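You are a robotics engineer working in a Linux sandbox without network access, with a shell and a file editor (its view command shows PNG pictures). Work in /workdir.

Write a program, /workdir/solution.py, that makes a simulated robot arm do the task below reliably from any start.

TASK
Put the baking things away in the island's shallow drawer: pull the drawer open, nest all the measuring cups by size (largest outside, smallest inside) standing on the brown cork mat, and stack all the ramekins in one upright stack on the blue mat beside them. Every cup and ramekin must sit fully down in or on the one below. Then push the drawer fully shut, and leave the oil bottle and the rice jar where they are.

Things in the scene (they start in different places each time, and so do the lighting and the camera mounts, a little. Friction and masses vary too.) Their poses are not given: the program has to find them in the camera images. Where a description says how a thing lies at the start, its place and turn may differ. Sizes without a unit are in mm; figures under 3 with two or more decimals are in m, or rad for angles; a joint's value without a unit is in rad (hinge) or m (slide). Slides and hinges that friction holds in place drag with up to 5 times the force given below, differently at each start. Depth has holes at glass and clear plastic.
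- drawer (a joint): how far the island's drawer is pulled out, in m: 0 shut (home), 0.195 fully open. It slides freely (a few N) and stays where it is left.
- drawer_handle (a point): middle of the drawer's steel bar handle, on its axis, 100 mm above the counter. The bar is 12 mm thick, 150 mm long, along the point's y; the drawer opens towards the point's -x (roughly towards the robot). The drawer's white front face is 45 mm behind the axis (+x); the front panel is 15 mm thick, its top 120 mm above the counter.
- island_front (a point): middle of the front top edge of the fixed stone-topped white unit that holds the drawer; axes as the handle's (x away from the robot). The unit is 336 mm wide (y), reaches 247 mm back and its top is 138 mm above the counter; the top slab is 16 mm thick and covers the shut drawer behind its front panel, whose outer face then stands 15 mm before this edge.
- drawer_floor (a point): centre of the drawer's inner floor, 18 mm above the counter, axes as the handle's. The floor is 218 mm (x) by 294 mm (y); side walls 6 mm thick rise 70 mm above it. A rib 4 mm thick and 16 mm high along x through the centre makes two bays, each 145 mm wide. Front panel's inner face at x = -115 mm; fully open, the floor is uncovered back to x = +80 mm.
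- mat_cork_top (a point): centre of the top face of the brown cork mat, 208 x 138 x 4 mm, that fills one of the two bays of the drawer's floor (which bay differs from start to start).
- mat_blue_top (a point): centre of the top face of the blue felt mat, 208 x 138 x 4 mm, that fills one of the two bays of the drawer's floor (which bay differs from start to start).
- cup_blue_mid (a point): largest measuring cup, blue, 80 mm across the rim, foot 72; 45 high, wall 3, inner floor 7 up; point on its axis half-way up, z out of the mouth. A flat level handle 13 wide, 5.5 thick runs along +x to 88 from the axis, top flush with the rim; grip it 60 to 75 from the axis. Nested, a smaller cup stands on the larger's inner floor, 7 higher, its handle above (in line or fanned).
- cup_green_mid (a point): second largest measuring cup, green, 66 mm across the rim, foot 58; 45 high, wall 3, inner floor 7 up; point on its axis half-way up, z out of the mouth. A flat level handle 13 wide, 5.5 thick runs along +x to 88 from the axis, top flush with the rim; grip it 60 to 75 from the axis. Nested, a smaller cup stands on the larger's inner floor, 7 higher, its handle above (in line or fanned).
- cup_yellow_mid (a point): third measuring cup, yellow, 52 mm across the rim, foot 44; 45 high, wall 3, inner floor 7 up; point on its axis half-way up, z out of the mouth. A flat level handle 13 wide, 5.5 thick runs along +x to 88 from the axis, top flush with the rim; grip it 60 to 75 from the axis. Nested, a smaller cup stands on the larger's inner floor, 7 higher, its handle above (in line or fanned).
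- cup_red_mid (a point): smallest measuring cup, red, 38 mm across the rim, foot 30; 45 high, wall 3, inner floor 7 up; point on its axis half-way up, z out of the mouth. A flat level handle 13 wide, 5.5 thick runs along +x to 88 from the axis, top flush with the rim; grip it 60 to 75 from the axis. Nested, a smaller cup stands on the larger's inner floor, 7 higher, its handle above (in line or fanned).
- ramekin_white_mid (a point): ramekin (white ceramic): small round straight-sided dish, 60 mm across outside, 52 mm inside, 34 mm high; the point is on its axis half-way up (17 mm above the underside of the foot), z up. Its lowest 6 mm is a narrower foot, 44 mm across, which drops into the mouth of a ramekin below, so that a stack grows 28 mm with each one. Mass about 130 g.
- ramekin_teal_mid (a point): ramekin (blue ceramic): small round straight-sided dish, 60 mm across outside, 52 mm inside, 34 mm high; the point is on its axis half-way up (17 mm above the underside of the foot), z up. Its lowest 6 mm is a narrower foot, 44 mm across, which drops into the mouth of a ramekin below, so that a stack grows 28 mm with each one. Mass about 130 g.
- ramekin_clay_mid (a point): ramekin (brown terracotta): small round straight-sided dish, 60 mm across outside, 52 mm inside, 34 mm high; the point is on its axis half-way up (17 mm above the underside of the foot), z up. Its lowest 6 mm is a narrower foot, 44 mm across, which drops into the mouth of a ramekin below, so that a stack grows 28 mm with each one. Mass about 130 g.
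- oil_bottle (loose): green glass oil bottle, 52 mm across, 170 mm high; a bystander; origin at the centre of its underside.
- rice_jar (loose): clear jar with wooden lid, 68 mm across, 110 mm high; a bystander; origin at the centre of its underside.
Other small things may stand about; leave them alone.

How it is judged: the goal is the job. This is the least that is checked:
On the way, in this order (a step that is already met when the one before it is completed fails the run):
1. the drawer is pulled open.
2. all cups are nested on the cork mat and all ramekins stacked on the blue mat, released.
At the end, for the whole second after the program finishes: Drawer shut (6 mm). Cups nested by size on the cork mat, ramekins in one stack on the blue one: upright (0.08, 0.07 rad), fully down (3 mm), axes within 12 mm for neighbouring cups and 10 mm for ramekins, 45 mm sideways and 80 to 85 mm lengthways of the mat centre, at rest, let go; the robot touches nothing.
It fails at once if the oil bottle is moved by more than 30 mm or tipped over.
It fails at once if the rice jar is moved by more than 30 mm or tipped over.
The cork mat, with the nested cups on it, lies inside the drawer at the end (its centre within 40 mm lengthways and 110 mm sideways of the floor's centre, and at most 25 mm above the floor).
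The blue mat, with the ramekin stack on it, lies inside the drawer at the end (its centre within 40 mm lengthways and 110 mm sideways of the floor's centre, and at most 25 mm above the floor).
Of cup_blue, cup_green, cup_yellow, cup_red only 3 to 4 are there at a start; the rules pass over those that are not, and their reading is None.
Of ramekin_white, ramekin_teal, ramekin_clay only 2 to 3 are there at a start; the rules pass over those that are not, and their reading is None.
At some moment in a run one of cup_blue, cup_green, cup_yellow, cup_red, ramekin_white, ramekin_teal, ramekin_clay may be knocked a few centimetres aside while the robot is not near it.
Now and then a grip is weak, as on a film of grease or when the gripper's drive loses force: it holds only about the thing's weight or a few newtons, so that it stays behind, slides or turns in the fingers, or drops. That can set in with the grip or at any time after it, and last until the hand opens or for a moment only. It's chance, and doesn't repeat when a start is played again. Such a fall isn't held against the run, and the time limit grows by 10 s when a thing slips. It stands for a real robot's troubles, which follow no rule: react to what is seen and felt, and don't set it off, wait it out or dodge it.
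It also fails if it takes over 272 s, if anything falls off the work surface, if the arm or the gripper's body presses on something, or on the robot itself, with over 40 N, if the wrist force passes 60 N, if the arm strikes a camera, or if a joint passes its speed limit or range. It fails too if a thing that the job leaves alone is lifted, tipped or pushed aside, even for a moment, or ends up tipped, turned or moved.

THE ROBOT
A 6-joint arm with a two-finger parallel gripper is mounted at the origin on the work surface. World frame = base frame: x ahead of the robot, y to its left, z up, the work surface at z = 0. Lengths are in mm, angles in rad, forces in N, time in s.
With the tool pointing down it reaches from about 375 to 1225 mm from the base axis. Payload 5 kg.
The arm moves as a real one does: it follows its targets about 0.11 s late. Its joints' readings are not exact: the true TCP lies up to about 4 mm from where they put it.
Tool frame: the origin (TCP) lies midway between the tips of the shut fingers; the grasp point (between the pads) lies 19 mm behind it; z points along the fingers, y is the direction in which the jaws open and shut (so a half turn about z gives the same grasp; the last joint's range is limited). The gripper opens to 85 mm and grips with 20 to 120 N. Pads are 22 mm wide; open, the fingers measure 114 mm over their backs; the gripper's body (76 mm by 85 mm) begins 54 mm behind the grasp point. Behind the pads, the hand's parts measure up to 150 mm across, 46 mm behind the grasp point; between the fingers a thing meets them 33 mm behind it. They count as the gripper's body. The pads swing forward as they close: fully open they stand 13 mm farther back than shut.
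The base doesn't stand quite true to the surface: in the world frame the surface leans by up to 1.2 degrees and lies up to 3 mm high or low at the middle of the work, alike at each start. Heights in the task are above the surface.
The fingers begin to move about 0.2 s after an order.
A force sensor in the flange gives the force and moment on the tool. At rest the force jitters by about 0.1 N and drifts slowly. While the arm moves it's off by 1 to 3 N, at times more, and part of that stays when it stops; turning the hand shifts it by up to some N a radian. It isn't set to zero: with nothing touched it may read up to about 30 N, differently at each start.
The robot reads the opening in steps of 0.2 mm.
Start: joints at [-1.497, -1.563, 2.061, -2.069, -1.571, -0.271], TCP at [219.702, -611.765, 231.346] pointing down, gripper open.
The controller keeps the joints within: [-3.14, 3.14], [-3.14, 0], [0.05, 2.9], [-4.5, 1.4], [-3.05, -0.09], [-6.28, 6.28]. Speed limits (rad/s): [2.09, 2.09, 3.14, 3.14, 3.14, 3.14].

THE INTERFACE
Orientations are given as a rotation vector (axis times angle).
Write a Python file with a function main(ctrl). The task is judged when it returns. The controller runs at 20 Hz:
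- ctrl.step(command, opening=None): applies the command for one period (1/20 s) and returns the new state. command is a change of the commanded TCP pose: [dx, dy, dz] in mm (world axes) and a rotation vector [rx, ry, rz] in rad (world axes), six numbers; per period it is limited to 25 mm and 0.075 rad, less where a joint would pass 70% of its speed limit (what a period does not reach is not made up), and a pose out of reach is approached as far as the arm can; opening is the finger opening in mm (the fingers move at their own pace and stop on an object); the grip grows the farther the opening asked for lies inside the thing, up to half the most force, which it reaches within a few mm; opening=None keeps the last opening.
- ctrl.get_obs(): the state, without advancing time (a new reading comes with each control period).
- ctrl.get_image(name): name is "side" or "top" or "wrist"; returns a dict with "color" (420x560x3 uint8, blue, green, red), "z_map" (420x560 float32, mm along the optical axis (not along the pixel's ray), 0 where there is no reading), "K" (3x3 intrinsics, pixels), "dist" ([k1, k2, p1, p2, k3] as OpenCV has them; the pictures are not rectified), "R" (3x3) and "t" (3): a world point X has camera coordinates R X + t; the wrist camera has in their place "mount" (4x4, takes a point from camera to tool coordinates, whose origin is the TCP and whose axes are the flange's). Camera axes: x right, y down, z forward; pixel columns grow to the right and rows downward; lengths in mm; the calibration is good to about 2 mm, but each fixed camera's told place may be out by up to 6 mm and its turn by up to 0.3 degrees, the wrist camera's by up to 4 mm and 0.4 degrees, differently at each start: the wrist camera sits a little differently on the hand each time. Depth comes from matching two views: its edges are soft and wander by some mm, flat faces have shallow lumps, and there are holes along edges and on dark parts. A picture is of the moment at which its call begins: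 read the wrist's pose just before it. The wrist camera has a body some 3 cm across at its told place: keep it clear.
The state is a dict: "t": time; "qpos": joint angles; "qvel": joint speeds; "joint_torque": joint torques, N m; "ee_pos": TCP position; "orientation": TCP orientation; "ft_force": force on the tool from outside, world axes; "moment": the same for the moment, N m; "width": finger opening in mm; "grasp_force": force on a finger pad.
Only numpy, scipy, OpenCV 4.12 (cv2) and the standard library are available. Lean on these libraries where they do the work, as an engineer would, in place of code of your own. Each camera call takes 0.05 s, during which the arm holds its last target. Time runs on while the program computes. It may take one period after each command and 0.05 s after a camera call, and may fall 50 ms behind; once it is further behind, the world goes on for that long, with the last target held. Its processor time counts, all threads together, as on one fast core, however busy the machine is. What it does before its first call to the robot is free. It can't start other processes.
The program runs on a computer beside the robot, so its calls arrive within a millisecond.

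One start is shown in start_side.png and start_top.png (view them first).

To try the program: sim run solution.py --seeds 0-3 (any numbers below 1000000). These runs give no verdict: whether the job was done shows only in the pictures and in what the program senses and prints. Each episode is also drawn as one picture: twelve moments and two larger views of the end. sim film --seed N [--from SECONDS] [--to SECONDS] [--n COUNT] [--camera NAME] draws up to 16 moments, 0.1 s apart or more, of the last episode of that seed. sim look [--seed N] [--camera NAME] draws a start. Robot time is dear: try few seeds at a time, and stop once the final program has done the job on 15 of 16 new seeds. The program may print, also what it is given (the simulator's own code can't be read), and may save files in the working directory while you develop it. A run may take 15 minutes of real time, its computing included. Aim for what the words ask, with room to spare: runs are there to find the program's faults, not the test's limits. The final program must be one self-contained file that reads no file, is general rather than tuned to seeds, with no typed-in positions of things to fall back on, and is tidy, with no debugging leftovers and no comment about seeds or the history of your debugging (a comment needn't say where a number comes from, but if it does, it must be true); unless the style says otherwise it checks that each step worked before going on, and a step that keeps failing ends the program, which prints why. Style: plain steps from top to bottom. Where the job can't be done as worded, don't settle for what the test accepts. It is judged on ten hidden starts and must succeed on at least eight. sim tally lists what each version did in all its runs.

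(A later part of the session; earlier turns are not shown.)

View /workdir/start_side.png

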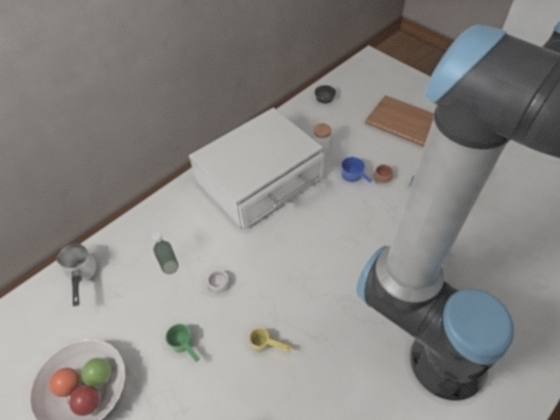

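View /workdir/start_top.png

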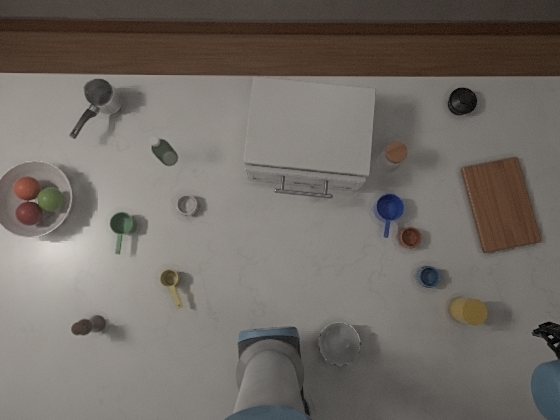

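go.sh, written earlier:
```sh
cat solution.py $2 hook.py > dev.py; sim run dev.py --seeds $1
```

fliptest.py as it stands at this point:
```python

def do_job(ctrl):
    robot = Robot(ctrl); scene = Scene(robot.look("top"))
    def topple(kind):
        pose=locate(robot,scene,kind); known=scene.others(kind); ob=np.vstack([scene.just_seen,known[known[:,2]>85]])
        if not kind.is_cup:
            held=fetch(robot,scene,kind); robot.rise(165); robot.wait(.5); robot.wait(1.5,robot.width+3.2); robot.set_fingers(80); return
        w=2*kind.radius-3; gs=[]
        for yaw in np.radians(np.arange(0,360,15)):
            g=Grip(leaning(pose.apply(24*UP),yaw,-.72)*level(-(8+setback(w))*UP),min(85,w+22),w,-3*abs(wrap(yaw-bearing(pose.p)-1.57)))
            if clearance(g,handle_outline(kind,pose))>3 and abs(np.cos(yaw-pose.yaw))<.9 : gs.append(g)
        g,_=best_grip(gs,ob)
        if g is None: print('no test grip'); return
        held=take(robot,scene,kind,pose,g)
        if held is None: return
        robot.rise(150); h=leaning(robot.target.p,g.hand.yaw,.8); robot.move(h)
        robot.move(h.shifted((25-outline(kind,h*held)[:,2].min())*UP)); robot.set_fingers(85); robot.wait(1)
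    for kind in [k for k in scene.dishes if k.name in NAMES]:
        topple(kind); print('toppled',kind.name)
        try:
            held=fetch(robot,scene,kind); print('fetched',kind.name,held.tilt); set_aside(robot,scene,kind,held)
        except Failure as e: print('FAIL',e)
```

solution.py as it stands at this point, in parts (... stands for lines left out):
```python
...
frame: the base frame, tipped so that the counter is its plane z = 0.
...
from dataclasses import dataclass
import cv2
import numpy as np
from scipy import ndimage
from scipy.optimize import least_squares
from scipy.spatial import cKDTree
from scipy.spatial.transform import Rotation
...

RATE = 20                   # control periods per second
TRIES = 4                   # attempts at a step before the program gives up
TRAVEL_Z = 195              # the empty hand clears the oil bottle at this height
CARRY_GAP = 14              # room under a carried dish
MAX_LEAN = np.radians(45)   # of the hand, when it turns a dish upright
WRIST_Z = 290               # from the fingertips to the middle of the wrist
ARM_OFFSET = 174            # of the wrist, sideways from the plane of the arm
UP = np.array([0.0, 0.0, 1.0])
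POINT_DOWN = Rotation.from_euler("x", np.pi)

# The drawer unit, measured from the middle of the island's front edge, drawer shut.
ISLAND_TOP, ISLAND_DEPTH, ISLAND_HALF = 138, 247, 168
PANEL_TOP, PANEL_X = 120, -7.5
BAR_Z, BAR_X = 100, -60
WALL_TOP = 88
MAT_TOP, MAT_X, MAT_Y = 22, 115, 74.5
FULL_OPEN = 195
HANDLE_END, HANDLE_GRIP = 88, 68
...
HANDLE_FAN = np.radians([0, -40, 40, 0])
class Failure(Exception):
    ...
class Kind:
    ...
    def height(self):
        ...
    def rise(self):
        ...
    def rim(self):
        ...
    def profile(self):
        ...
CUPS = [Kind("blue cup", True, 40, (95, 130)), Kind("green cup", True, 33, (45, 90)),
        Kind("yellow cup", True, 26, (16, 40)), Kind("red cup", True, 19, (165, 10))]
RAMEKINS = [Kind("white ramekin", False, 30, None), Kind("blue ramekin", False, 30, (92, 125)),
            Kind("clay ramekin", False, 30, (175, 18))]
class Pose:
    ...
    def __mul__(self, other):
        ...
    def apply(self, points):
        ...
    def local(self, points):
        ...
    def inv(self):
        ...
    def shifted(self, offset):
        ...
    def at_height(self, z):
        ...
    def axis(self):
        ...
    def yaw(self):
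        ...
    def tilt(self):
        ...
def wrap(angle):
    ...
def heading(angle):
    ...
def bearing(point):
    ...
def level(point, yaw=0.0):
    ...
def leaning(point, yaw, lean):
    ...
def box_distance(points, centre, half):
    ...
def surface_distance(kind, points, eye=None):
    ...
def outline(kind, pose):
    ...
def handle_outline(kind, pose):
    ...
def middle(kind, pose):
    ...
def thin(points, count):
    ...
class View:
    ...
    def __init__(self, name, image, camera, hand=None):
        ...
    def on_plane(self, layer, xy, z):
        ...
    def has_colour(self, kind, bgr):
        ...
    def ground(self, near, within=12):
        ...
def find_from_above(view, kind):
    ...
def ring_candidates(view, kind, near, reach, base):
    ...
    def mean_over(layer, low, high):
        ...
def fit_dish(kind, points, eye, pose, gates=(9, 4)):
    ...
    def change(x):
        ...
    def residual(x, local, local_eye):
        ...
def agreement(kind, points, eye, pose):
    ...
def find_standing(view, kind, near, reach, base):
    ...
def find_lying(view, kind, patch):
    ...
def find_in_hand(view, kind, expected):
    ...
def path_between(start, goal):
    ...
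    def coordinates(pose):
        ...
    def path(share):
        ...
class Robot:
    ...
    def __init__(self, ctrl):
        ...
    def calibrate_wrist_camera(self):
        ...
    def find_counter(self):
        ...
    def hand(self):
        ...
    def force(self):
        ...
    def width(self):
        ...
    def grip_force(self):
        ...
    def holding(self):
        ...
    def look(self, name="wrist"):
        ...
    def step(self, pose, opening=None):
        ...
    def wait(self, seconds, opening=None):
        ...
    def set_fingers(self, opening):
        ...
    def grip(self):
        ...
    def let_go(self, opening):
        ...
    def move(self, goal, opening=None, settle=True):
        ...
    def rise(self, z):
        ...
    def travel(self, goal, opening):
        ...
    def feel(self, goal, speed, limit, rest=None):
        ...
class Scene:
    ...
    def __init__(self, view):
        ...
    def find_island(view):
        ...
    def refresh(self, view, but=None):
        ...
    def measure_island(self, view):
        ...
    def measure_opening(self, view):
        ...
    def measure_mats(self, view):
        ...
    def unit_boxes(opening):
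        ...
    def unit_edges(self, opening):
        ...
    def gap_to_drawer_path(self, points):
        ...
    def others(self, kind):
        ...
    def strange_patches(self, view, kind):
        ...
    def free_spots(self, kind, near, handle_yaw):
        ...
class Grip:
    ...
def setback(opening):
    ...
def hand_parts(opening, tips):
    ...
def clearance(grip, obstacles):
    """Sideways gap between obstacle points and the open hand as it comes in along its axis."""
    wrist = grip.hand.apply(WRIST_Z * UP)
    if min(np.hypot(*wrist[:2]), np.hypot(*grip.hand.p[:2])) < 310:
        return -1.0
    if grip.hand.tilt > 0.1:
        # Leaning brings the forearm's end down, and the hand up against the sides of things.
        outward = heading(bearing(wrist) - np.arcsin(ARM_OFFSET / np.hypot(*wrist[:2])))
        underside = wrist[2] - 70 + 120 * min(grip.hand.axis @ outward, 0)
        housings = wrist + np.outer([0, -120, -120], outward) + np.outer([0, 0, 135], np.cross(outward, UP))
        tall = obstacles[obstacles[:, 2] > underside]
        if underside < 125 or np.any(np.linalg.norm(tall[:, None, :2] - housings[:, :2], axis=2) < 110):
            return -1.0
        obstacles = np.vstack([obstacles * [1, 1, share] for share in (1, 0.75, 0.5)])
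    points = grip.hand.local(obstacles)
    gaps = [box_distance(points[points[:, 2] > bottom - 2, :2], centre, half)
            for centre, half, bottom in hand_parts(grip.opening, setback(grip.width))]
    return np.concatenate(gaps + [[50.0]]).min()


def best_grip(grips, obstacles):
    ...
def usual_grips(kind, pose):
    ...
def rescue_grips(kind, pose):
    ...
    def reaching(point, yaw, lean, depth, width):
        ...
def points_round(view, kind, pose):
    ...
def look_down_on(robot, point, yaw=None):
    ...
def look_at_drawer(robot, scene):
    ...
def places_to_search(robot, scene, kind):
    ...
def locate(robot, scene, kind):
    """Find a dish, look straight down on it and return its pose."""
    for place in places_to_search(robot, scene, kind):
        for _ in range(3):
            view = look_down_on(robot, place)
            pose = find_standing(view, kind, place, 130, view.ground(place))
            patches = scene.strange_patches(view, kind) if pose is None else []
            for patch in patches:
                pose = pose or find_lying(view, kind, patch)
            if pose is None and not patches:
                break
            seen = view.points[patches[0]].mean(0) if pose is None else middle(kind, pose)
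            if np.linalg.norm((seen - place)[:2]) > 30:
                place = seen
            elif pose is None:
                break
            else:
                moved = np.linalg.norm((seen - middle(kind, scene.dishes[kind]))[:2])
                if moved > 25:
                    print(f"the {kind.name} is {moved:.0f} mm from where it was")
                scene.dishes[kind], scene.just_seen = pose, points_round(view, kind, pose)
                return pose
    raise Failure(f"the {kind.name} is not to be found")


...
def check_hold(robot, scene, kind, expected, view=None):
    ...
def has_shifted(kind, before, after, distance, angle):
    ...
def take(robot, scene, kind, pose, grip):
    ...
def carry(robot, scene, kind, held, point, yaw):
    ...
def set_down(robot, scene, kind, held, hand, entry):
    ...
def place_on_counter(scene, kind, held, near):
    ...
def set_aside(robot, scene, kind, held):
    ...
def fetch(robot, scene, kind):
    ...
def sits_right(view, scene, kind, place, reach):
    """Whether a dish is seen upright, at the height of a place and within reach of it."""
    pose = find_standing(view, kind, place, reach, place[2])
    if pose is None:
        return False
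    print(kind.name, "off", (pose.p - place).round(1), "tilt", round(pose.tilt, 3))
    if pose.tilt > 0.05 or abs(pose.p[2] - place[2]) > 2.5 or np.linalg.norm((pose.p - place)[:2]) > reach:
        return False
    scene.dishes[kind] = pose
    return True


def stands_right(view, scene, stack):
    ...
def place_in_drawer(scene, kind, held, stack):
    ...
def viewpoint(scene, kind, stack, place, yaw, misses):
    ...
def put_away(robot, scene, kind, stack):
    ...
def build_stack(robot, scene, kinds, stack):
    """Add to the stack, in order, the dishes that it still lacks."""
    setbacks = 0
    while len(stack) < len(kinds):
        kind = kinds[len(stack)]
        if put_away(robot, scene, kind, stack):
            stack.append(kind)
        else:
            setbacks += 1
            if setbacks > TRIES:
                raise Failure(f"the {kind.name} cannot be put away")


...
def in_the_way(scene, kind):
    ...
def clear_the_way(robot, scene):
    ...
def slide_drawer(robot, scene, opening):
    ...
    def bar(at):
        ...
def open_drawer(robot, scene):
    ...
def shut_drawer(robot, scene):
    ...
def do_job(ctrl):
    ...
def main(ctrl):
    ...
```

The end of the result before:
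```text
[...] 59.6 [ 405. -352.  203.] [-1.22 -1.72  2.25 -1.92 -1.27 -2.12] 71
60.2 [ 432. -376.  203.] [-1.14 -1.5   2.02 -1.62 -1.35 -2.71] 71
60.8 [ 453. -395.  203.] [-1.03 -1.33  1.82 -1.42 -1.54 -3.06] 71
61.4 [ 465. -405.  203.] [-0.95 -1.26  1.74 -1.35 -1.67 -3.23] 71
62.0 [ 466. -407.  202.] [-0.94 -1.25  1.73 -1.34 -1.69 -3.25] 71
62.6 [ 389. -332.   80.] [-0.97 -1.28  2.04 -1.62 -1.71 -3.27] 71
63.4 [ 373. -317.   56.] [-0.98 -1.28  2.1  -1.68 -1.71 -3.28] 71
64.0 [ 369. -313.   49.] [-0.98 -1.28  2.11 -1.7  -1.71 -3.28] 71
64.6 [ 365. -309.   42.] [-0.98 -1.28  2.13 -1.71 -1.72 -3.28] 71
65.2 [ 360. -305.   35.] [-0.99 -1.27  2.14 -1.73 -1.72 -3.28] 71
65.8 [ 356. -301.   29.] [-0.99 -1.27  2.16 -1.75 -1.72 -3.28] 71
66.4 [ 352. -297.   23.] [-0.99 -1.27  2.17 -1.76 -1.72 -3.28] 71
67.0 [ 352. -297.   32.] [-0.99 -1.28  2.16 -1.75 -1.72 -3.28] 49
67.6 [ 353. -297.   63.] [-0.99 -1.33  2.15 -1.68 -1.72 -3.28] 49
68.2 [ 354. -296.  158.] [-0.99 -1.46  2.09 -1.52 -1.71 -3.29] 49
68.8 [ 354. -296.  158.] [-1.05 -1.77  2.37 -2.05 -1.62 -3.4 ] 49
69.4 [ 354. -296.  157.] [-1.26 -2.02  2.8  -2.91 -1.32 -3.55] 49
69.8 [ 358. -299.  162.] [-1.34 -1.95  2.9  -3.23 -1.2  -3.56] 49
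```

```bash
cd /workdir; python3 - <<'E'
exec(open('ed.py').read())
rep('''    if min(np.hypot(*wrist[:2]), np.hypot(*grip.hand.p[:2])) < 310:
        return -1.0
''','''    ahead = np.sqrt(max(wrist[0] ** 2 + wrist[1] ** 2 - ARM_OFFSET ** 2, 0)) - WRIST_LINK
    if np.hypot(max(ahead, 0), wrist[2] - SHOULDER_Z) < 225 or min(ahead, np.hypot(*grip.hand.p[:2]) - 200) < 110:
        return -1.0             # the arm would fold up too tightly
''')
rep("- 70 + 120 * min(","- 70 + WRIST_LINK * min(")
rep("np.outer([0, -120, -120], outward)","np.outer([0, -WRIST_LINK, -WRIST_LINK], outward)")
rep('''ARM_OFFSET = 174 ''','''WRIST_LINK = 120            # from there to the forearm's axis
SHOULDER_Z = 181
ARM_OFFSET = 174 ''')
rep("# of the wrist, sideways from the plane of the arm","# of the wrist, sideways from the base's axis")
save()
s=open('fliptest.py').read()
s=s.replace("if clearance(g,handle_outline(kind,pose))>3 and","if clearance(Grip(leaning(pose.apply(30*UP),yaw,.8),85,w),ob)>4 and clearance(g,handle_outline(kind,pose))>3 and")
open('fliptest.py','w').write(s)
E
(cat fliptest.py; echo "NAMES=['white ramekin','red cup','blue cup','yellow cup']") > inj.py; sh go.sh 5 inj.py;  sh go.sh 11 inj.py
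```

```text
seed 5: ran (216.63 s, 8.23 s of it while the program computed)
  peaks (forces smoothed over 0.04 s; joint_speed as a share of its limit): {'wrist_N': 14.4, 'joint_speed': 0.48}
  printed:
    18.4 toppled blue cup
    22.6 the blue cup is 54 mm from where it was
    27.2 fetched blue cup 0.012130150772374828
    50.1 toppled yellow cup
    55.7 the yellow cup is 46 mm from where it was
    55.7 the yellow cup is tipped by 86 degrees
    83.2 the yellow cup is 32 mm from where it was
    83.2 the yellow cup is tipped by 86 degrees
    117.0 the yellow cup is 34 mm from where it was
    120.6 fetched yellow cup 0.009803638547651311
    143.3 toppled red cup
    150.1 the red cup is 46 mm from where it was
    150.1 the red cup is tipped by 86 degrees
    170.0 fetched red cup 0.021008994953894355
    184.6 toppled white ramekin
    188.0 the white ramekin is 47 mm from where it was
    188.0 the white ramekin is tipped by 91 degrees
    212.0 fetched white ramekin 0.00830185017942191
    215.2 done: everything is put away and the drawer is shut
    log 41488
seed 5 drawn, picture: /workdir/pics/film_46_5.png
1 run
seed 11: ran (73.16 s, 1.16 s of it while the program computed)
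  peaks (forces smoothed over 0.04 s; joint_speed as a share of its limit): {'wrist_N': 16.71, 'joint_speed': 0.46}
  printed:
    16.0 toppled blue cup
    20.7 the blue cup is 47 mm from where it was
    26.0 fetched blue cup 0.01369548853266096
    35.0 no test grip
    35.0 toppled yellow cup
    40.0 fetched yellow cup 0.0034889629471474125
    47.5 no test grip
    47.5 toppled red cup
    52.7 fetched red cup 0.016339546170841324
    65.7 toppled white ramekin
    70.4 fetched white ramekin 0.008055081411439406
    71.8 the white ramekin slipped from the hand
    71.8 done: everything is put away and the drawer is shut
    log 26120
seed 11 drawn, picture: /workdir/pics/film_47_11.png
1 run
```

```bash
cd /workdir; python3 - <<'E'
exec(open('ed.py').read())
rep('''    if pose is None:
        return False
    print(kind.name, "off", (pose.p - place).round(1), "tilt", round(pose.tilt, 3))
    if pose.tilt > 0.05 or abs(pose.p[2] - place[2]) > 2.5 or np.linalg.norm((pose.p - place)[:2]) > reach:
''','''    if (pose is None or pose.tilt > 0.05 or abs(pose.p[2] - place[2]) > 2.5
            or np.linalg.norm((pose.p - place)[:2]) > reach):
''')
rep('''            stack.append(kind)
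''','''            print(f"the {kind.name} is in place")
            stack.append(kind)
''')
save()
E
wc -l solution.py; awk 'length>120' solution.py; sed -n 195,290p solution.py; sed -n '/^class Robot/,/^# ---.*choosing/p' solution.py
```

```bash
cd /workdir; sed -n '/^# ---.*finding a dish/,$p' solution.py
```

```text
1318 solution.py
        housings = wrist + np.outer([0, -WRIST_LINK, -WRIST_LINK], outward) + np.outer([0, 0, 135], np.cross(outward, UP))

    def __init__(self, name, image, camera, hand=None):
        self.camera, self.lens = camera, (image["K"], image["dist"])
        depth = image["z_map"]
        if name not in View.rays:
            rows, cols = np.indices(depth.shape, dtype=np.float32)
            flat = cv2.undistortPoints(np.dstack([cols, rows]).reshape(-1, 1, 2), *self.lens)
            View.rays[name] = np.dstack([flat.reshape(*depth.shape, 2), np.ones_like(depth)])
        self.valid = depth > 0
        filled = np.where(self.valid, depth, cv2.medianBlur(depth, 3))
        self.points = camera.apply(View.rays[name] * filled[..., None])
        self.points[filled == 0] = np.nan
        # Pixels on a depth jump lie in mid-air between the two surfaces.
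        jump = cv2.morphologyEx(filled, cv2.MORPH_GRADIENT, np.ones((3, 3)))
        self.solid = self.valid & (jump < 0.04 * filled)

        self.colour = image["color"].astype(np.float32)
        counter = self.colour[::4, ::4][np.abs(self.points[::4, ::4, 2]) < 12]
        self.white = np.median(counter, axis=0) if len(counter) > 300 else np.full(3, 140.0)
        self.hand = hand

    def on_plane(self, layer, xy, z):
        """Sample a picture layer where points on the level z would appear."""
        q = self.camera.local(np.dstack([xy, np.full(xy.shape[:2], z)]))
        flat = q[..., :2] / q[..., 2:]
        matrix, dist = self.lens
        flat *= 1 + dist[0] * (flat ** 2).sum(2, keepdims=True)
        pixels = (flat * np.diag(matrix)[:2] + matrix[:2, 2]).astype(np.float32)
        return cv2.remap(layer.astype(np.float32), pixels, None, cv2.INTER_NEAREST, borderValue=np.nan)

    def has_colour(self, kind, bgr):
        """Whether colours, balanced against the counter's, could be this kind's."""
        balanced = (np.reshape(bgr, (-1, 1, 3)) / self.white).astype(np.float32)
        hue, saturation, value = cv2.cvtColor(balanced, cv2.COLOR_BGR2HSV)[:, 0].T
        if kind.hue is None:
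            return (saturation < 0.13) & (value > 0.45)
        low, high = kind.hue
        return ((hue / 2 - low) % 180 <= (high - low) % 180) & (saturation > 0.15) & (value > 0.12)

    def ground(self, near, within=12):
        """Height at which this picture shows the counter around a point."""
        points = self.points[::3, ::3][self.solid[::3, ::3]]
        points = points[np.abs(points[:, 2]) < within]
        if len(points) < 100:
            return 0.0
        nearest = np.argsort(np.linalg.norm(points[:, :2] - near[:2], axis=1))[:3000]
        return float(np.median(points[nearest, 2]))


def find_from_above(view, kind):
    """Rough pose of a dish on the counter, by its size and colour in the top camera, or None."""
    raised = view.valid & (view.points[..., 2] > 14)
    coloured = view.has_colour(kind, view.colour).reshape(raised.shape)
    size = (2 * kind.radius + 4, kind.radius + HANDLE_END + 2 if kind.is_cup else 2 * kind.radius + 4)
    # The second mask frees a dish that touches a thing of another colour.
    for mask in (raised, raised & coloured):
        labels, _ = ndimage.label(ndimage.binary_closing(mask, np.ones((3, 3))))
        for label, box in enumerate(ndimage.find_objects(labels), 1):
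            blob = labels[box] == label
            if not 40 < blob.sum() < 900:
                continue
            points = view.points[box][blob & raised[box]]
            centre, sides, _ = cv2.minAreaRect(points[:, :2].astype(np.float32))
            colour = np.median(view.colour[box][ndimage.binary_fill_holes(blob)], axis=0)
            if (np.abs(np.sort(sides) - size).max() > 16 or not view.has_colour(kind, colour)[0]
                    or not -11 < np.percentile(points[:, 2], 95) - kind.height < 6):
                continue
            if not kind.is_cup:
                return level([*centre, 0])
            spread = points[:, :2] - points[:, :2].mean(0)
            far = np.linalg.norm(spread, axis=1)
            yaw = bearing(spread[far > far.max() - 10].mean(0))
            return level(np.r_[centre, 0] - (HANDLE_END - kind.radius) / 2 * heading(yaw), yaw)
    return None


def ring_candidates(view, kind, near, reach, base):
    """Likeliest poses near a point for a hollow rim of this kind's size and colour on the level base."""
    cell = 2.5
    steps = np.arange(-reach - 50, reach + 50, cell)
    xy = np.dstack(np.meshgrid(near[0] + steps, near[1] + steps, indexing="ij"))
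    top = base + kind.height
    height = view.on_plane(view.points[..., 2], xy, top)
    on_rim = (np.abs(height - top) < 7).astype(np.float32)
    filled = np.clip(np.nan_to_num(height - base) / kind.height, 0, 1)
    radius = np.hypot(*np.mgrid[-17:18, -17:18]) * cell

    def mean_over(layer, low, high):
        kernel = ((radius >= low) & (radius <= high)).astype(np.float32)
        return cv2.filter2D(layer, -1, kernel / kernel.sum())

    score = mean_over(on_rim, kind.rim - 1.5, kind.rim + 1.5) - 0.5 * mean_over(filled, 0, kind.rim - 9)
    peaks = np.argwhere((score == ndimage.maximum_filter(score, 7)) & (score > 0.15))
    angles = np.linspace(-np.pi, np.pi, 120, endpoint=False)
    spokes = np.stack([np.cos(angles), np.sin(angles)], 1)[:, None]
    for peak in sorted(map(tuple, peaks), key=lambda at: -score[at])[:8]:
class Robot:
    """Moves the hand. Its frame has z up when the fingers point down, and the camera on its +x side."""

    def __init__(self, ctrl):
        self.ctrl = ctrl
        self.state = ctrl.get_obs()
        self.counter = level([0, 0, 0])
        self.wrist_camera_error = np.zeros(3)
        self.top_camera_error = 0.0
        self.gripped = None         # the fingers' width when they last shut, until they are opened
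        self.calibrate_wrist_camera()
        self.find_counter()
        self.home = self.target = self.last_held = self.hand

    def calibrate_wrist_camera(self):
        """The open pads are in the picture: where they seem to be shows how the camera's told place is out."""
        view = self.look()
        x, y, z = view.hand.local(view.points[view.solid]).T
        half, top = self.width / 2, 13 + 38
        on_pads = (z > top - 27) & (z < top - 7)
        faces = [on_pads & (np.abs(x) < 6) & (np.abs(y - side * half) < 8) for side in (1, -1)]
        if min(face.sum() for face in faces) < 30:
            return
        dy = np.mean([np.median(y[face]) for face in faces])
        within = np.abs(np.abs(y - dy) - half - 3.5) < 2.5
        edges = within & on_pads & (x > 0)
        dx = np.median(x[edges]) - 11 if edges.sum() > 30 else 0.0
        ends = within & (np.abs(x - dx - 4) < 5.5) & (np.abs(z - top) < 8)
        dz = np.median(z[ends]) - top if ends.sum() > 8 else 0.0
        self.wrist_camera_error = np.array([dx, dy, dz])

    def find_counter(self):
        """The top camera gives the counter's lean, the wrist camera its height."""
        points = self.look("top").points[::4, ::4].reshape(-1, 3)
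        points = points[np.abs(points[:, 2]) < 30]
        design = np.c_[points[:, :2], np.ones(len(points))]
        a, b, c = least_squares(lambda x: design @ x - points[:, 2], np.zeros(3), lambda x: design,
                                loss="cauchy", f_scale=2.0, x_scale="jac").x
        self.counter = Pose(c * UP, Rotation.align_vectors([[-a, -b, 1]], [UP])[0])
        self.top_camera_error = self.look().ground(self.hand.p, within=18)
        self.counter = self.counter * level(self.top_camera_error * UP)

    @property
    def hand(self):
        turn = Rotation.from_rotvec(self.state["orientation"]) * POINT_DOWN
        return self.counter.inv() * Pose(np.array(self.state["ee_pos"]), turn)

    @property
    def force(self):
        return self.counter.r.inv().apply(self.state["ft_force"])

    @property
    def width(self):
        return self.state["width"]

    @property
    def grip_force(self):
        return self.state["grasp_force"]

    @property
    def holding(self):
        """Whether what the fingers shut on still keeps them apart."""
        return self.gripped is not None and self.width > max(0.8, self.gripped - (3 if self.gripped < 20 else 7))

    def look(self, name="wrist"):
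        self.state = self.ctrl.get_obs()
        image = self.ctrl.get_image(name)
        if name == "wrist":
            mount = Pose(image["mount"][:3, 3], Rotation.from_matrix(image["mount"][:3, :3]))
            return View(name, image, self.hand * Pose(-self.wrist_camera_error, POINT_DOWN) * mount, self.hand)
        camera = Pose(image["t"], Rotation.from_matrix(image["R"])).inv()
        return View(name, image, (self.counter.inv() * camera).shifted(self.top_camera_error * UP))

    def step(self, pose, opening=None):
        change = np.r_[self.counter.r.apply(pose.p - self.target.p),
                       self.counter.r.apply((pose.r * self.target.r.inv()).as_rotvec())]
        self.state = self.ctrl.step(change, opening)
        self.target = pose
        if opening:
            self.gripped = None
        if self.holding:
            self.last_held = pose

    def wait(self, seconds, opening=None):
        for _ in range(round(seconds * RATE)):
            self.step(self.target, opening)

    def set_fingers(self, opening):
        self.wait(0.4, opening)
        for _ in range(RATE):
            before = self.width
            self.wait(0.1)
            if abs(self.width - before) < 0.3:
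                break

    def grip(self):
        self.set_fingers(0)
        self.gripped = self.width

    def let_go(self, opening):
        """Open the fingers, unless they have shut on nothing: they may then be inside a dish."""
        if not self.holding:
            self.set_fingers(0)
        if self.width > 0.8:
            self.set_fingers(min(85, opening))

    def move(self, goal, opening=None, settle=True):
        """Smooth move through free space."""
        for _ in range(TRIES):
            path, length, turn = path_between(self.target, goal)
            seconds = max(np.pi / 2 * length / 400, np.pi / 2 * turn / 1.4, np.sqrt(length / 400))
            for share in 0.5 - 0.5 * np.cos(np.linspace(0, np.pi, int(RATE * seconds) + 2)[1:]):
                self.step(path(share), opening)
            if not settle:
                return
            self.wait(0.3)
            if np.linalg.norm(self.hand.p - goal.p) < 1.5 and (self.hand.r * goal.r.inv()).magnitude() < 0.01:
                return
            self.target = self.hand
        raise Failure("the arm does not reach its target")

    def rise(self, z):
        if self.target.p[2] < z - 1:
            self.move(self.target.at_height(z), settle=False)

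    def travel(self, goal, opening):
        self.rise(TRAVEL_Z)
        self.move(goal, opening)

    def feel(self, goal, speed, limit, rest=None):
        """Straight move to a point. Stops, giving False, if it meets over limit newtons or drops its load."""
        rest = self.force if rest is None else rest
        loaded = self.holding
        start = self.target
        length = np.linalg.norm(goal - start.p)
        direction = (goal - start.p) / max(length, 1e-6)
        done = pace = 0.0
        periods_at_goal = 0
        while periods_at_goal < 3:
            pace = min(pace + 400 / RATE, speed, np.sqrt(2 * 300 * (length - done)) + 2)
            done = min(length, done + pace / RATE)
            periods_at_goal += done == length
            self.step(start.shifted(done * direction))
            if (rest - self.force) @ direction > limit or (loaded and not self.holding):
                reached = (self.hand.p - start.p) @ direction
                self.step(start.shifted(np.clip(reached, done - 15, done) * direction))
                self.wait(0.15)
                return False
        return True


# ---------------------------------------------------------------- what is where

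class Scene:
    """The drawer unit, the dishes and everything else on the counter, first seen from above."""

    def __init__(self, view):
        self.opening = 0.0
        self.cork_side = None
        self.just_seen = np.empty((0, 3))       # what stood round the dish that was last looked for
        self.island = self.find_island(view)
        self.dishes = {}
        for kind in CUPS + RAMEKINS:
            pose = find_from_above(view, kind)
            if pose is not None:
                self.dishes[kind] = pose

        points = view.points[view.valid]
        self.bare = cKDTree(thin(points[np.abs(points[:, 2]) < 10, :2], 30000))
        points = points[(points[:, 2] > 12) & (points[:, 2] < 190)]
        keep = cKDTree(points).query(points, k=6)[0][:, -1] < 8.5               # no stray readings
        keep &= (np.hypot(points[:, 0], points[:, 1]) > 330) | (points[:, 2] < 100)     # nor the robot's shoulder
        keep &= box_distance(self.island.local(points)[:, :2], [90, 0], [175, ISLAND_HALF]) > 15
        for kind, pose in self.dishes.items():
            keep &= surface_distance(kind, pose.local(points)) > 22
        points = points[keep][np.argsort(-points[keep, 2])]
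        points = points[np.unique(np.round(points[:, :2] / 6), axis=0, return_index=True)[1]]
        # Only the cap of the glass bottle gives depth: its body is added round what is that tall.
        caps = thin(points[points[:, 2] > 150], 30)
        bodies = [caps + 20 * heading(a) - 25 * UP for a in np.linspace(0, 2 * np.pi, 12)]
        self.clutter = np.vstack([points, *bodies])

    @staticmethod
    def find_island(view):
        labels, count = ndimage.label(view.valid & (np.abs(view.points[..., 2] - ISLAND_TOP) < 8))
        if count:
            top = view.points[labels == 1 + np.argmax(np.bincount(labels.ravel())[1:])]
            centre, size, angle = cv2.minAreaRect(top[:, :2].astype(np.float32))
            if abs(min(size) - ISLAND_DEPTH) < 30 and abs(max(size) - 2 * ISLAND_HALF) < 30:
                yaw = np.radians((angle + 45) % 90 - 45)
                return level(np.r_[centre, 0] - ISLAND_DEPTH / 2 * heading(yaw), yaw)
        raise Failure("the island is not to be seen")

    def refresh(self, view, but=None):
        """Follow, in the top camera, dishes on the counter that have been knocked aside."""
        for kind, last in self.dishes.items():
            if kind != but and last.p[2] < 12:
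                pose = find_from_above(view, kind)
                if pose is not None and 25 < np.linalg.norm(pose.p - last.p) < 100:
                    self.dishes[kind] = pose

    def measure_island(self, view):
        """Refine the island's pose on its front edge and the bar of the shut drawer."""
        points = self.island.local(view.points[view.solid])
        top = points[(np.abs(points[:, 2] - ISLAND_TOP) < 11) & (points[:, 0] > 15) & (np.abs(points[:, 1]) < 130)]
        if len(top) < 1000:
            raise Failure("the wrist camera does not see the island")
        lift = np.median(top[:, 2]) - ISLAND_TOP
        top = points[(np.abs(points[:, 2] - lift - ISLAND_TOP) < 4) & (points[:, 0] > -30)]
        across = np.arange(-130, 131, 10)
        front = [np.percentile(top[np.abs(top[:, 1] - y) < 5, 0], 0.5) for y in across]
        slope, x = np.polyfit(across, front, 1)
        bar = points[(np.abs(points[:, 2] - lift - BAR_Z - 4) < 5) & (np.abs(points[:, 0] - x - BAR_X) < 15)
                     & (np.abs(points[:, 1]) < 110)]
        y = np.percentile(bar[:, 1], [1, 99]).mean() if len(bar) > 100 else 0.0
        self.island = self.island * level([x + slope * y - 1, y, lift], -np.arctan(slope))

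    def measure_opening(self, view):
        """How far the drawer is out, from the top of its front panel."""
        points = self.island.local(view.points[view.solid])
        x = points[(np.abs(points[:, 2] - PANEL_TOP) < 3) & (np.abs(points[:, 1]) < 50)
                   & (points[:, 0] < 2) & (points[:, 0] > -FULL_OPEN - 30), 0]
        if len(x) < 100:
            raise Failure("the wrist camera does not see the drawer's front")
        x = x[np.abs(x - np.median(x)) < 14]
        self.opening = PANEL_X - np.percentile(x, [5, 95]).mean()

    def measure_mats(self, view):
        """The cork mat is the redder of the two."""
        points, colours = self.island.local(view.points[view.solid]), view.colour[view.solid]
        redness = []
        for side in (1, -1):
            mat = box_distance(points, [-self.opening / 2, side * MAT_Y, MAT_TOP], [60, 50, 5]) == 0
            if mat.sum() < 200:
                raise Failure("the mats are not to be seen")
            blue, _, red = np.median(colours[mat], axis=0)
            redness.append((red - blue) / (red + blue))
        self.cork_side = 1 if redness[0] > redness[1] else -1

    @staticmethod
    def unit_boxes(opening):
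        """The island's and the drawer's parts, each as its lowest and highest corner."""
        fixed = [((0, -ISLAND_HALF, 122), (ISLAND_DEPTH, ISLAND_HALF, ISLAND_TOP))]
        sliding = [((-15, -165, 0), (0, 165, PANEL_TOP)),                       # front panel
                   ((0, -153, 0), (6, 153, WALL_TOP)),                          # front wall
                   ((0, -153, 0), (230, 153, MAT_TOP)),                         # floor and mats
                   ((0, -2, 0), (230, 2, 34)),                                  # rib
                   ((BAR_X - 6, -80, BAR_Z - 6), (-15, 80, BAR_Z + 6))]         # bar and its posts
        for side in (1, -1):
            fixed.append(((0, 161 * side - 7, 0), (ISLAND_DEPTH, 161 * side + 7, ISLAND_TOP)))
            sliding.append(((0, 150 * side - 3, 0), (230, 150 * side + 3, WALL_TOP)))
        return np.vstack([fixed, np.array(sliding) - [opening, 0, 0]])

    def unit_edges(self, opening):
        """Points along the upper edges of those parts."""
        lines = []
        for (x0, y0, _), (x1, y1, z) in self.unit_boxes(opening):
            corners = [(x0, y0, z), (x1, y0, z), (x1, y1, z), (x0, y1, z), (x0, y0, z)]
            lines += [np.linspace(a, b, int(np.linalg.norm(np.subtract(a, b)) / 6) + 2)
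                      for a, b in zip(corners, corners[1:])]
        return self.island.apply(np.vstack(lines))

    def gap_to_drawer_path(self, points):
        """Level distance of points from the island and the ground that the drawer passes over."""
        front = BAR_X - 6 - FULL_OPEN
        q = self.island.local(points)[..., :2]
        return np.minimum(box_distance(q, [(ISLAND_DEPTH - 15 - FULL_OPEN) / 2, 0],
                                       [(ISLAND_DEPTH + 15 + FULL_OPEN) / 2, ISLAND_HALF]),
                          box_distance(q, [front / 2, 0], [-front / 2, 78]))

    def others(self, kind):
        """Points on all that is known to stand about, but for one dish."""
        dishes = [outline(other, pose) for other, pose in self.dishes.items() if other != kind]
        return np.vstack([self.clutter, self.just_seen, self.unit_edges(self.opening), *dishes])

    def strange_patches(self, view, kind):
        """Patches of a picture, largest first, that have this kind's colour and are nothing else known."""
        margin, least_area = (5, 200) if view.hand else (12, 25)
        height = view.points[..., 2] - view.ground(view.camera.p)
        mask = view.valid & (height > margin) & (height < TRAVEL_Z - 3)
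        if mask.any():
            mask[mask] = view.has_colour(kind, view.colour[mask])
        points = view.points[mask]
        strange = cKDTree(self.clutter[:, :2]).query(points[:, :2], distance_upper_bound=12)[0] > 12
        for low, high in self.unit_boxes(self.opening):
            strange &= box_distance(self.island.local(points), (low + high) / 2, (high - low) / 2) > margin
        for other, pose in self.dishes.items():
            if other != kind:
                strange[strange] = surface_distance(other, pose.local(points[strange])) > margin - 1
        mask[mask] = strange
        core = ndimage.binary_opening(mask & view.solid, np.ones((2, 2)))
        labels, _ = ndimage.label(ndimage.binary_closing(core, np.ones((7, 7) if view.hand else (3, 3))))
        areas = np.bincount(labels[mask], minlength=1)[1:]
        return [mask & (labels == i + 1) for i in np.argsort(-areas)[:3] if areas[i] > least_area]

    def free_spots(self, kind, near, handle_yaw):
        """Places on the counter, best first, with room for a dish and for the hand to take it again."""
        spots = np.mgrid[200:850:15.0, -700:701:15.0, 0:1].reshape(3, -1).T
        distance = np.linalg.norm(spots, axis=1)
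        spots = spots[(distance > 440) & (distance < 850)]
        others = self.others(kind)
        low, tall = cKDTree(others[:, :2]), cKDTree(others[others[:, 2] > 65, :2])
        room = np.full(len(spots), np.inf)
        for offset, size in [(0, kind.radius), (HANDLE_GRIP, 20)][:1 + kind.is_cup]:
            at = spots + offset * heading(handle_yaw)
            room = np.minimum.reduce([room, low.query(at[:, :2])[0] - size - 25, tall.query(at[:, :2])[0] - 75,
                                      self.gap_to_drawer_path(at) - 75,
                                      np.where(self.bare.query(at[:, :2])[0] < 45, np.inf, -1)])
        cost = np.linalg.norm(spots[:, :2] - near[:2], axis=1) - 8 * np.minimum(room, 12)
        return spots[room >= 0][np.argsort(cost[room >= 0])]


# ---------------------------------------------------------------- choosing a grip
```

```text
# ---------------------------------------------------------------- finding a dish

def look_down_on(robot, point, yaw=None):
    yaw = bearing(point) if yaw is None else yaw
    distance = np.hypot(*point[:2])
    point = np.r_[point[:2] * np.clip(distance, 360, 1000) / distance, TRAVEL_Z]
    robot.travel(level(point - 25 * heading(yaw), yaw), 85)
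    return robot.look()


def look_at_drawer(robot, scene):
    robot.travel(scene.island * level([BAR_X - 0.3 * scene.opening, 0, 225]), 85)
    return robot.look()


def places_to_search(robot, scene, kind):
    """Where a dish was last known to be, then wherever the drawer or the counter shows something like it."""
    yield middle(kind, scene.dishes[kind])
    view = look_at_drawer(robot, scene)
    scene.measure_opening(view)
    for patch in scene.strange_patches(view, kind):
        yield view.points[patch].mean(0)
    robot.travel(robot.home, 85)
    view = robot.look("top")
    for patch in scene.strange_patches(view, kind):
        yield view.points[patch].mean(0)


def locate(robot, scene, kind):
    """Find a dish, look straight down on it and return its pose."""
    for place in places_to_search(robot, scene, kind):
        for _ in range(3):
            view = look_down_on(robot, place)
            pose = find_standing(view, kind, place, 130, view.ground(place))
            patches = scene.strange_patches(view, kind) if pose is None else []
            for patch in patches:
                pose = pose or find_lying(view, kind, patch)
            if pose is None and not patches:
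                break
            seen = view.points[patches[0]].mean(0) if pose is None else middle(kind, pose)
            if np.linalg.norm((seen - place)[:2]) > 30:
                place = seen
            elif pose is None:
                break
            else:
                moved = np.linalg.norm((seen - middle(kind, scene.dishes[kind]))[:2])
                if moved > 25:
                    print(f"the {kind.name} is {moved:.0f} mm from where it was")
                scene.dishes[kind], scene.just_seen = pose, points_round(view, kind, pose)
                return pose
    raise Failure(f"the {kind.name} is not to be found")


# ---------------------------------------------------------------- handling a dish

def check_hold(robot, scene, kind, expected, view=None):
    """How the dish now lies in the hand; None if it is gone."""
    held = find_in_hand(view or robot.look(), kind, expected) if robot.holding else None
    if held is None and robot.width > 0.8:
        # The fingers may be closing on another part of it.
        robot.grip()
        held = find_in_hand(robot.look(), kind, expected) if robot.holding else None
    if held is None and robot.grip_force > 15:
        print(f"the {kind.name} is felt in the hand, but not seen")
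        return expected
    if held is None:
        print(f"the {kind.name} slipped from the hand")
        scene.dishes[kind] = level([*middle(kind, robot.last_held * expected)[:2], 0])
    return held


def has_shifted(kind, before, after, distance, angle):
    return (np.linalg.norm(middle(kind, after) - middle(kind, before)) > distance
            or np.linalg.norm(after.axis - before.axis) > angle)


def take(robot, scene, kind, pose, grip):
    """Grip a dish and lift it a little. Returns its pose in the hand, or None."""
    axis = grip.hand.axis
    robot.move(grip.hand.shifted(axis * (TRAVEL_Z - grip.hand.p[2]) / axis[2]), grip.opening)
    robot.move(grip.hand.shifted(45 * axis))
    view = robot.look()
    close = view.solid & (np.linalg.norm(view.points - middle(kind, pose), axis=2) < 100)
    points = view.points[close & (view.points[..., 2] > outline(kind, pose)[:, 2].min() + 4)]
    if (np.sum(surface_distance(kind, pose.local(thin(points, 3000))) < 3) < 60
            or has_shifted(kind, pose, fit_dish(kind, points, view.camera.p, pose), 7, 0.2)):
        print(f"the {kind.name} has moved since it was seen")
        return None
    tight = grip.opening - grip.width < 10 or pose.tilt > 0.3 or grip.hand.tilt > 0.1
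    if not robot.feel(grip.hand.p, 15 if tight else 60, 8):
        print(f"the hand met something on its way to the {kind.name}")
        return None

    robot.grip()
    expected = robot.hand.inv() * pose
    if robot.holding and abs(robot.width + 2 - grip.width) < (3 if grip.on_handle else 7):
        robot.move(robot.target.shifted(30 * UP))
        held = find_in_hand(robot.look(), kind, expected) if robot.holding else None
        firm = held is not None and robot.grip_force > 15
        if firm and (pose.tilt > 0.1 or not has_shifted(kind, expected, held, 16, 0.2)):
            x, y, z = scene.island.local(outline(kind, robot.target * held)).T
            if np.abs(y).max() < ISLAND_HALF and z.max() < ISLAND_TOP and x.max() > -8:
                # It reaches in under the island's top.
                robot.feel(robot.target.p - (x.max() + 14) * heading(scene.island.yaw), 30, 6)
            return held
        if robot.holding:
            robot.feel(grip.hand.p, 15, 4)
    print(f"the grip on the {kind.name} did not hold")
    robot.let_go(grip.opening)
    return None


def carry(robot, scene, kind, held, point, yaw):
    """Bring the upright hand over a point, with its load no higher than the way demands."""
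    load = outline(kind, held)
    low, high = load.min(0), load.max(0)
    parts = hand_parts(robot.width, 0) + [((low + high)[:2] / 2, (high - low)[:2] / 2, low[2])]
    start = level(robot.target.p, robot.target.yaw)
    path, length, turn = path_between(start, level([*point[:2], start.p[2]], yaw))
    obstacles = scene.others(kind)
    obstacles = obstacles[obstacles[:, 2] > 45]
    z = max(start.p[2], 50 + CARRY_GAP - low[2])
    for share in np.linspace(0, 1, int(length / 20 + turn / 0.2) + 2):
        around = path(share).local(obstacles)[:, :2]
        for centre, half, bottom in parts:
            under = obstacles[box_distance(around, centre, half) < 12, 2]
            z = max(z, under.max(initial=0) + CARRY_GAP - bottom)
    robot.rise(z)
    if robot.target.tilt > 0.01:
        robot.move(start.at_height(z), settle=False)
    robot.move(level([*point[:2], z], yaw))


def set_down(robot, scene, kind, held, hand, entry):
    """Lower the held dish until the hand is at a pose, and let go.

    entry is how far above there the dish comes to things that it may touch. True if the hand
    is empty afterwards; False if it still holds the dish, which has shifted or is stopped short.
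    """
    robot.rise(hand.p[2] + entry + 16)
    robot.move(hand.at_height(robot.target.p[2]), settle=False)
    robot.move(hand.shifted((entry + 16) * UP))
    now = check_hold(robot, scene, kind, held)
    if now is None:
        return True
    if has_shifted(kind, held, now, 2.5, 0.06):
        print(f"the {kind.name} has shifted in the hand")
        return False
    if robot.feel(hand.p + (4 if kind.is_cup else entry + 2) * UP, 55, 6):
        robot.feel(hand.p - UP, 10, 2.5)
    if robot.holding and robot.hand.p[2] - hand.p[2] > 3.5:
        print(f"the {kind.name} met something {robot.hand.p[2] - hand.p[2]:.0f} mm above its place")
        return False
    robot.let_go(robot.gripped + 12)
    scene.dishes[kind] = hand * held
    return True


def place_on_counter(scene, kind, held, near):
    """A pose of the hand, its height aside, that sets the held dish down on a free spot as upright as can be.

    A dish that is upside down is only turned onto its side: the next grip finishes the turn.
    """
    aim = 0 if held.tilt < 2.0 else np.pi / 2 if held.tilt < 2.7 else np.pi
    lean = np.clip(held.tilt - aim, -MAX_LEAN, MAX_LEAN)
    mouth = bearing(held.axis)
    handle_yaw = scene.island.yaw + np.pi
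    obstacles = scene.others(kind)
    plan = cKDTree(obstacles[:, :2])
    for spot in scene.free_spots(kind, near, handle_yaw):
        if held.tilt < 0.2:
            mouth_yaws = [mouth + (handle_yaw - held.yaw if kind.is_cup else bearing(spot))]
        else:
            mouth_yaws = bearing(spot) + np.array([-np.pi / 2, np.pi / 2])      # the arm leans best sideways
        around = obstacles[np.linalg.norm(obstacles[:, :2] - spot[:2], axis=1) < 450]
        for yaw in mouth_yaws:
            hand = leaning(np.zeros(3), yaw, -lean) * level(np.zeros(3), -mouth)
            load = outline(kind, hand * held)
            hand = hand.shifted(spot - [*middle(kind, hand * held)[:2], load[:, 2].min()])
            # A dish that is not upright yet also needs room for the next, leaning, grip.
            hands = [hand]
            if held.tilt - lean > 0.7:
                hands.append(leaning(spot + 10 * UP, yaw + np.pi, -0.72))
            if (plan.query((load + hand.p)[:, :2])[0].min() > 20
                    and all(clearance(Grip(pose, 82, 60), around) > 4 for pose in hands)):
                return hand
    raise Failure(f"there is no free place for the {kind.name}")


def set_aside(robot, scene, kind, held):
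    """Put the held dish down on the counter."""
    scene.refresh(robot.look("top"), but=kind)
    for _ in range(TRIES):
        hand = place_on_counter(scene, kind, held, middle(kind, robot.target * held))
        carry(robot, scene, kind, held, hand.p, hand.yaw)
        view = robot.look()
        now = check_hold(robot, scene, kind, held, view)
        if now is None:
            return
        if not has_shifted(kind, held, now, 6, 0.1):
            sink = outline(kind, hand * now)[:, 2].min() - view.ground(middle(kind, hand * now))
            if set_down(robot, scene, kind, now, hand.shifted(-sink * UP), 2):
                return
        held = check_hold(robot, scene, kind, now)
        if held is None:
            return
    raise Failure(f"the {kind.name} cannot be set down on the counter")


def fetch(robot, scene, kind):
    """Get a dish into the hand, upright and in the usual grip. Returns its pose in the hand."""
    for _ in range(2 * TRIES):
        pose = locate(robot, scene, kind)
        known = scene.others(kind)
        # Low things are judged by the fresh picture; tall ones may reach out of it.
        tall = known[(known[:, 2] > 85) & (np.linalg.norm(known[:, :2] - pose.p[:2], axis=1) < 450)]
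        obstacles = np.vstack([scene.just_seen, tall])
        grip, _ = best_grip(usual_grips(kind, pose), obstacles)
        if grip is not None:
            held = take(robot, scene, kind, pose, grip)
            if held is not None:
                return held
            continue
        print(f"the {kind.name} is hemmed in" if pose.tilt < 0.3 else
              f"the {kind.name} is tipped by {np.degrees(pose.tilt):.0f} degrees")
        grip, _ = best_grip(rescue_grips(kind, pose), obstacles)
        if grip is None:
            raise Failure(f"there is no room to grip the {kind.name}")
        held = take(robot, scene, kind, pose, grip)
        if held is not None:
            set_aside(robot, scene, kind, held)
    raise Failure(f"the {kind.name} cannot be picked up")


def sits_right(view, scene, kind, place, reach):
    """Whether a dish is seen upright, at the height of a place and within reach of it."""
    pose = find_standing(view, kind, place, reach, place[2])
    if (pose is None or pose.tilt > 0.05 or abs(pose.p[2] - place[2]) > 2.5
            or np.linalg.norm((pose.p - place)[:2]) > reach):
        return False
    scene.dishes[kind] = pose
    return True


def stands_right(view, scene, stack):
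    """Whether a stack is still whole. It may have been knocked some way along its mat."""
    before = scene.dishes[stack[-1]].p
    if not sits_right(view, scene, stack[-1], before, 75):
        return False
    shift = (scene.dishes[stack[-1]].p - before) * [1, 1, 0]
    if np.linalg.norm(shift) > 20:
        print(f"the {stack[-1].name} has moved {np.linalg.norm(shift):.0f} mm in the drawer")
    for kind in stack[:-1]:
        scene.dishes[kind] = scene.dishes[kind].shifted(shift)
    return True


def place_in_drawer(scene, kind, held, stack):
    """Where the held dish goes and the hand's yaw for it, with room for both; None if there is no room."""
    side = scene.cork_side if kind.is_cup else -scene.cork_side
    if stack:
        places = [scene.dishes[stack[-1]].p + kind.rise * UP]
    else:
        x, y = (MAT_X - 12, MAT_Y - 9) if kind.is_cup else (MAT_X - 19, MAT_Y)
        places = [scene.island.apply([x - scene.opening + along, side * (y + out), MAT_TOP])
                  for out in (0, 15) for along in (0, 25, -25, 45)]
    # A ramekin best goes in with the jaws along the drawer, where the hand has most room.
    best_yaw = scene.island.yaw + side * (HANDLE_FAN[len(stack)] if kind.is_cup else np.pi / 2)
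    strangers = [outline(other, pose) for other, pose in scene.dishes.items() if other not in [kind, *stack]]
    around = np.vstack([scene.unit_edges(scene.opening), *strangers])
    around = around[around[:, 2] > MAT_TOP + 15]
    plan = cKDTree(around[:, :2])
    around = np.vstack([around] + [handle_outline(other, scene.dishes[other]) + 3 * UP for other in stack])
    width = 13 if kind.is_cup else 60
    for place in places:
        for yaw in best_yaw + np.radians(sorted(range(-176, 180, 8), key=abs)):
            goal = level(place, yaw + held.yaw)
            if (plan.query(outline(kind, goal)[:, :2])[0].min() > 3
                    and clearance(Grip(goal * held.inv(), width + 10, width), around) > 4):
                return place, yaw
    return None


def viewpoint(scene, kind, stack, place, yaw, misses):
    """Where the held dish waits, beside the stack, so that one picture shows both.

    Each look that misses the stack is followed by one from another distance.
    """
    frame = level(place, yaw)
    if not stack:
        return place
    if not kind.is_cup:
        return frame.apply([(-65, -110, -30)[misses], 0, 0])
    ahead, aside = ((8, 8), (8, 50), (45, 0))[misses]
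    inward = np.sign(frame.local(scene.island.apply([-scene.opening / 2, 0, 0]))[1])
    return frame.apply([ahead, inward * (2 * kind.radius + stack[-1].radius + aside), 0])


def put_away(robot, scene, kind, stack):
    """One try at putting a dish on its mat or on the stack there. True if it then sits fully down."""
    held = fetch(robot, scene, kind)
    misses = 0
    plan = place_in_drawer(scene, kind, held, stack)
    for _ in range(2 * TRIES):
        if plan is None or misses == 3:
            if not stack:
                raise Failure(f"there is no room for the {kind.name} on its mat")
            print(f"the {stack.pop().name} has to be put in its place again")
            break
        place, yaw = plan
        waiting = level(viewpoint(scene, kind, stack, place, yaw, misses), yaw)
        carry(robot, scene, kind, held, waiting.apply(-held.p), yaw)
        view = robot.look()
        held = check_hold(robot, scene, kind, held, view)
        if held is None:
            return False
        if held.tilt > 0.15 or (not kind.is_cup and held.p[2] < -20):
            print(f"the {kind.name} has slid in the hand")
            break
        if stack and not stands_right(view, scene, stack):
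            misses += 1
            continue
        misses = 0
        plan = place_in_drawer(scene, kind, held, stack)
        # The camera's own error cancels out only while the hand keeps the yaw at which it looked.
        if plan is None or abs(wrap(plan[1] - yaw)) > 0.3:
            continue
        place, yaw = plan
        hand = level(place, yaw + held.yaw) * held.inv()
        if set_down(robot, scene, kind, held, hand, kind.height - kind.rise if stack else 2):
            if sits_right(look_down_on(robot, place, yaw), scene, kind, place, 7 if stack else 25):
                return True
            print(f"the {kind.name} does not sit right")
            return False
    held = check_hold(robot, scene, kind, held)
    if held is not None:
        set_aside(robot, scene, kind, held)
    return False


def build_stack(robot, scene, kinds, stack):
    """Add to the stack, in order, the dishes that it still lacks."""
    setbacks = 0
    while len(stack) < len(kinds):
        kind = kinds[len(stack)]
        if put_away(robot, scene, kind, stack):
            print(f"the {kind.name} is in place")
            stack.append(kind)
        else:
            setbacks += 1
            if setbacks > TRIES:
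                raise Failure(f"the {kind.name} cannot be put away")


# ---------------------------------------------------------------- the drawer

def in_the_way(scene, kind):
    """Whether the opening drawer would hit a dish, or leave too little room to grip it."""
    pose = scene.dishes[kind]
    wide_grips = [grip for grip in usual_grips(kind, pose) if grip.opening > grip.width + 20]
    return (scene.gap_to_drawer_path(outline(kind, pose)).min() < 10
            or best_grip(wide_grips, scene.unit_edges(FULL_OPEN))[1] < 10)


def clear_the_way(robot, scene):
    for _ in range(2 * TRIES):
        scene.refresh(robot.look("top"))
        kind = next((kind for kind in scene.dishes if in_the_way(scene, kind)), None)
        if kind is None:
            return
        print(f"moving the {kind.name} out of the drawer's way")
        set_aside(robot, scene, kind, fetch(robot, scene, kind))
        locate(robot, scene, kind)
    raise Failure("the drawer's way cannot be cleared")


def slide_drawer(robot, scene, opening):
    """Take the bar between the fingers and slide the drawer to its stop at an opening, slowly at the end.

    The fingers stay a little apart, so that the bar can shift along them and the drawer cannot bind.
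    """
    def bar(at):
        return scene.island.apply([BAR_X - at, 0, BAR_Z - 14])

    slack = 3.0
    way = 1 if opening > 0 else -1
    hand = level(bar(scene.opening), scene.island.yaw + np.pi / 2)
    robot.travel(hand.at_height(TRAVEL_Z), 38)
    rest = robot.force
    robot.move(hand.shifted(35 * UP), settle=False)
    if robot.feel(hand.p, 50, 10, rest):
        robot.set_fingers(12 + 2 * slack)
        if abs(opening - scene.opening) < 12 or robot.feel(bar(opening - 6 * way), 80, 35, rest):
            robot.feel(bar(opening + (slack + 8) * way), 5, 5)
        robot.move(robot.target.shifted(way * slack * heading(scene.island.yaw)), settle=False)
        robot.set_fingers(34)
    scene.opening = opening


def open_drawer(robot, scene):
    for _ in range(TRIES):
        slide_drawer(robot, scene, FULL_OPEN)
        view = look_at_drawer(robot, scene)
        scene.measure_opening(view)
        if scene.opening > FULL_OPEN - 10:
            print(f"the drawer is {scene.opening:.0f} mm open")
            scene.measure_mats(view)
            return
    raise Failure(f"the drawer opens only {scene.opening:.0f} mm")


def shut_drawer(robot, scene):
    for _ in range(TRIES):
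        slide_drawer(robot, scene, 0)
        scene.measure_opening(look_at_drawer(robot, scene))
        if scene.opening < 3:
            print(f"the drawer is shut to {scene.opening:.1f} mm")
            return
    raise Failure(f"the drawer stays {scene.opening:.0f} mm open")


# ---------------------------------------------------------------- the job

def do_job(ctrl):
    # 1. See from above what is there.
    robot = Robot(ctrl)
    scene = Scene(robot.look("top"))
    cups = [kind for kind in CUPS if kind in scene.dishes]
    ramekins = [kind for kind in RAMEKINS if kind in scene.dishes]
    print("found:", ", ".join(kind.name for kind in scene.dishes))
    if len(cups) < 3 or len(ramekins) < 2:
        raise Failure("some cups or ramekins are not to be seen")

    # 2. Move aside the dishes that stand in the drawer's way.
    clear_the_way(robot, scene)

    # 3. Pull the drawer open.
    scene.measure_island(look_at_drawer(robot, scene))
    open_drawer(robot, scene)

    # 4. Nest the cups, largest first, stack the ramekins, and see that both still stand right.
    nest, stack = [], []
    for _ in range(TRIES):
        build_stack(robot, scene, cups, nest)
        build_stack(robot, scene, ramekins, stack)
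        view = look_at_drawer(robot, scene)
        scene.measure_opening(view)
        upset = [pile for pile in (nest, stack) if not stands_right(view, scene, pile)]
        if not upset:
            break
        for pile in upset:
            print(f"the {pile.pop().name} has to be put in its place again")
    else:
        raise Failure("the dishes do not stay in their places")

    # 5. Push the drawer shut.
    shut_drawer(robot, scene)


def main(ctrl):
    try:
        do_job(ctrl)
        print("done: everything is put away and the drawer is shut")
    except Failure as reason:
        print("gave up:", reason)
```

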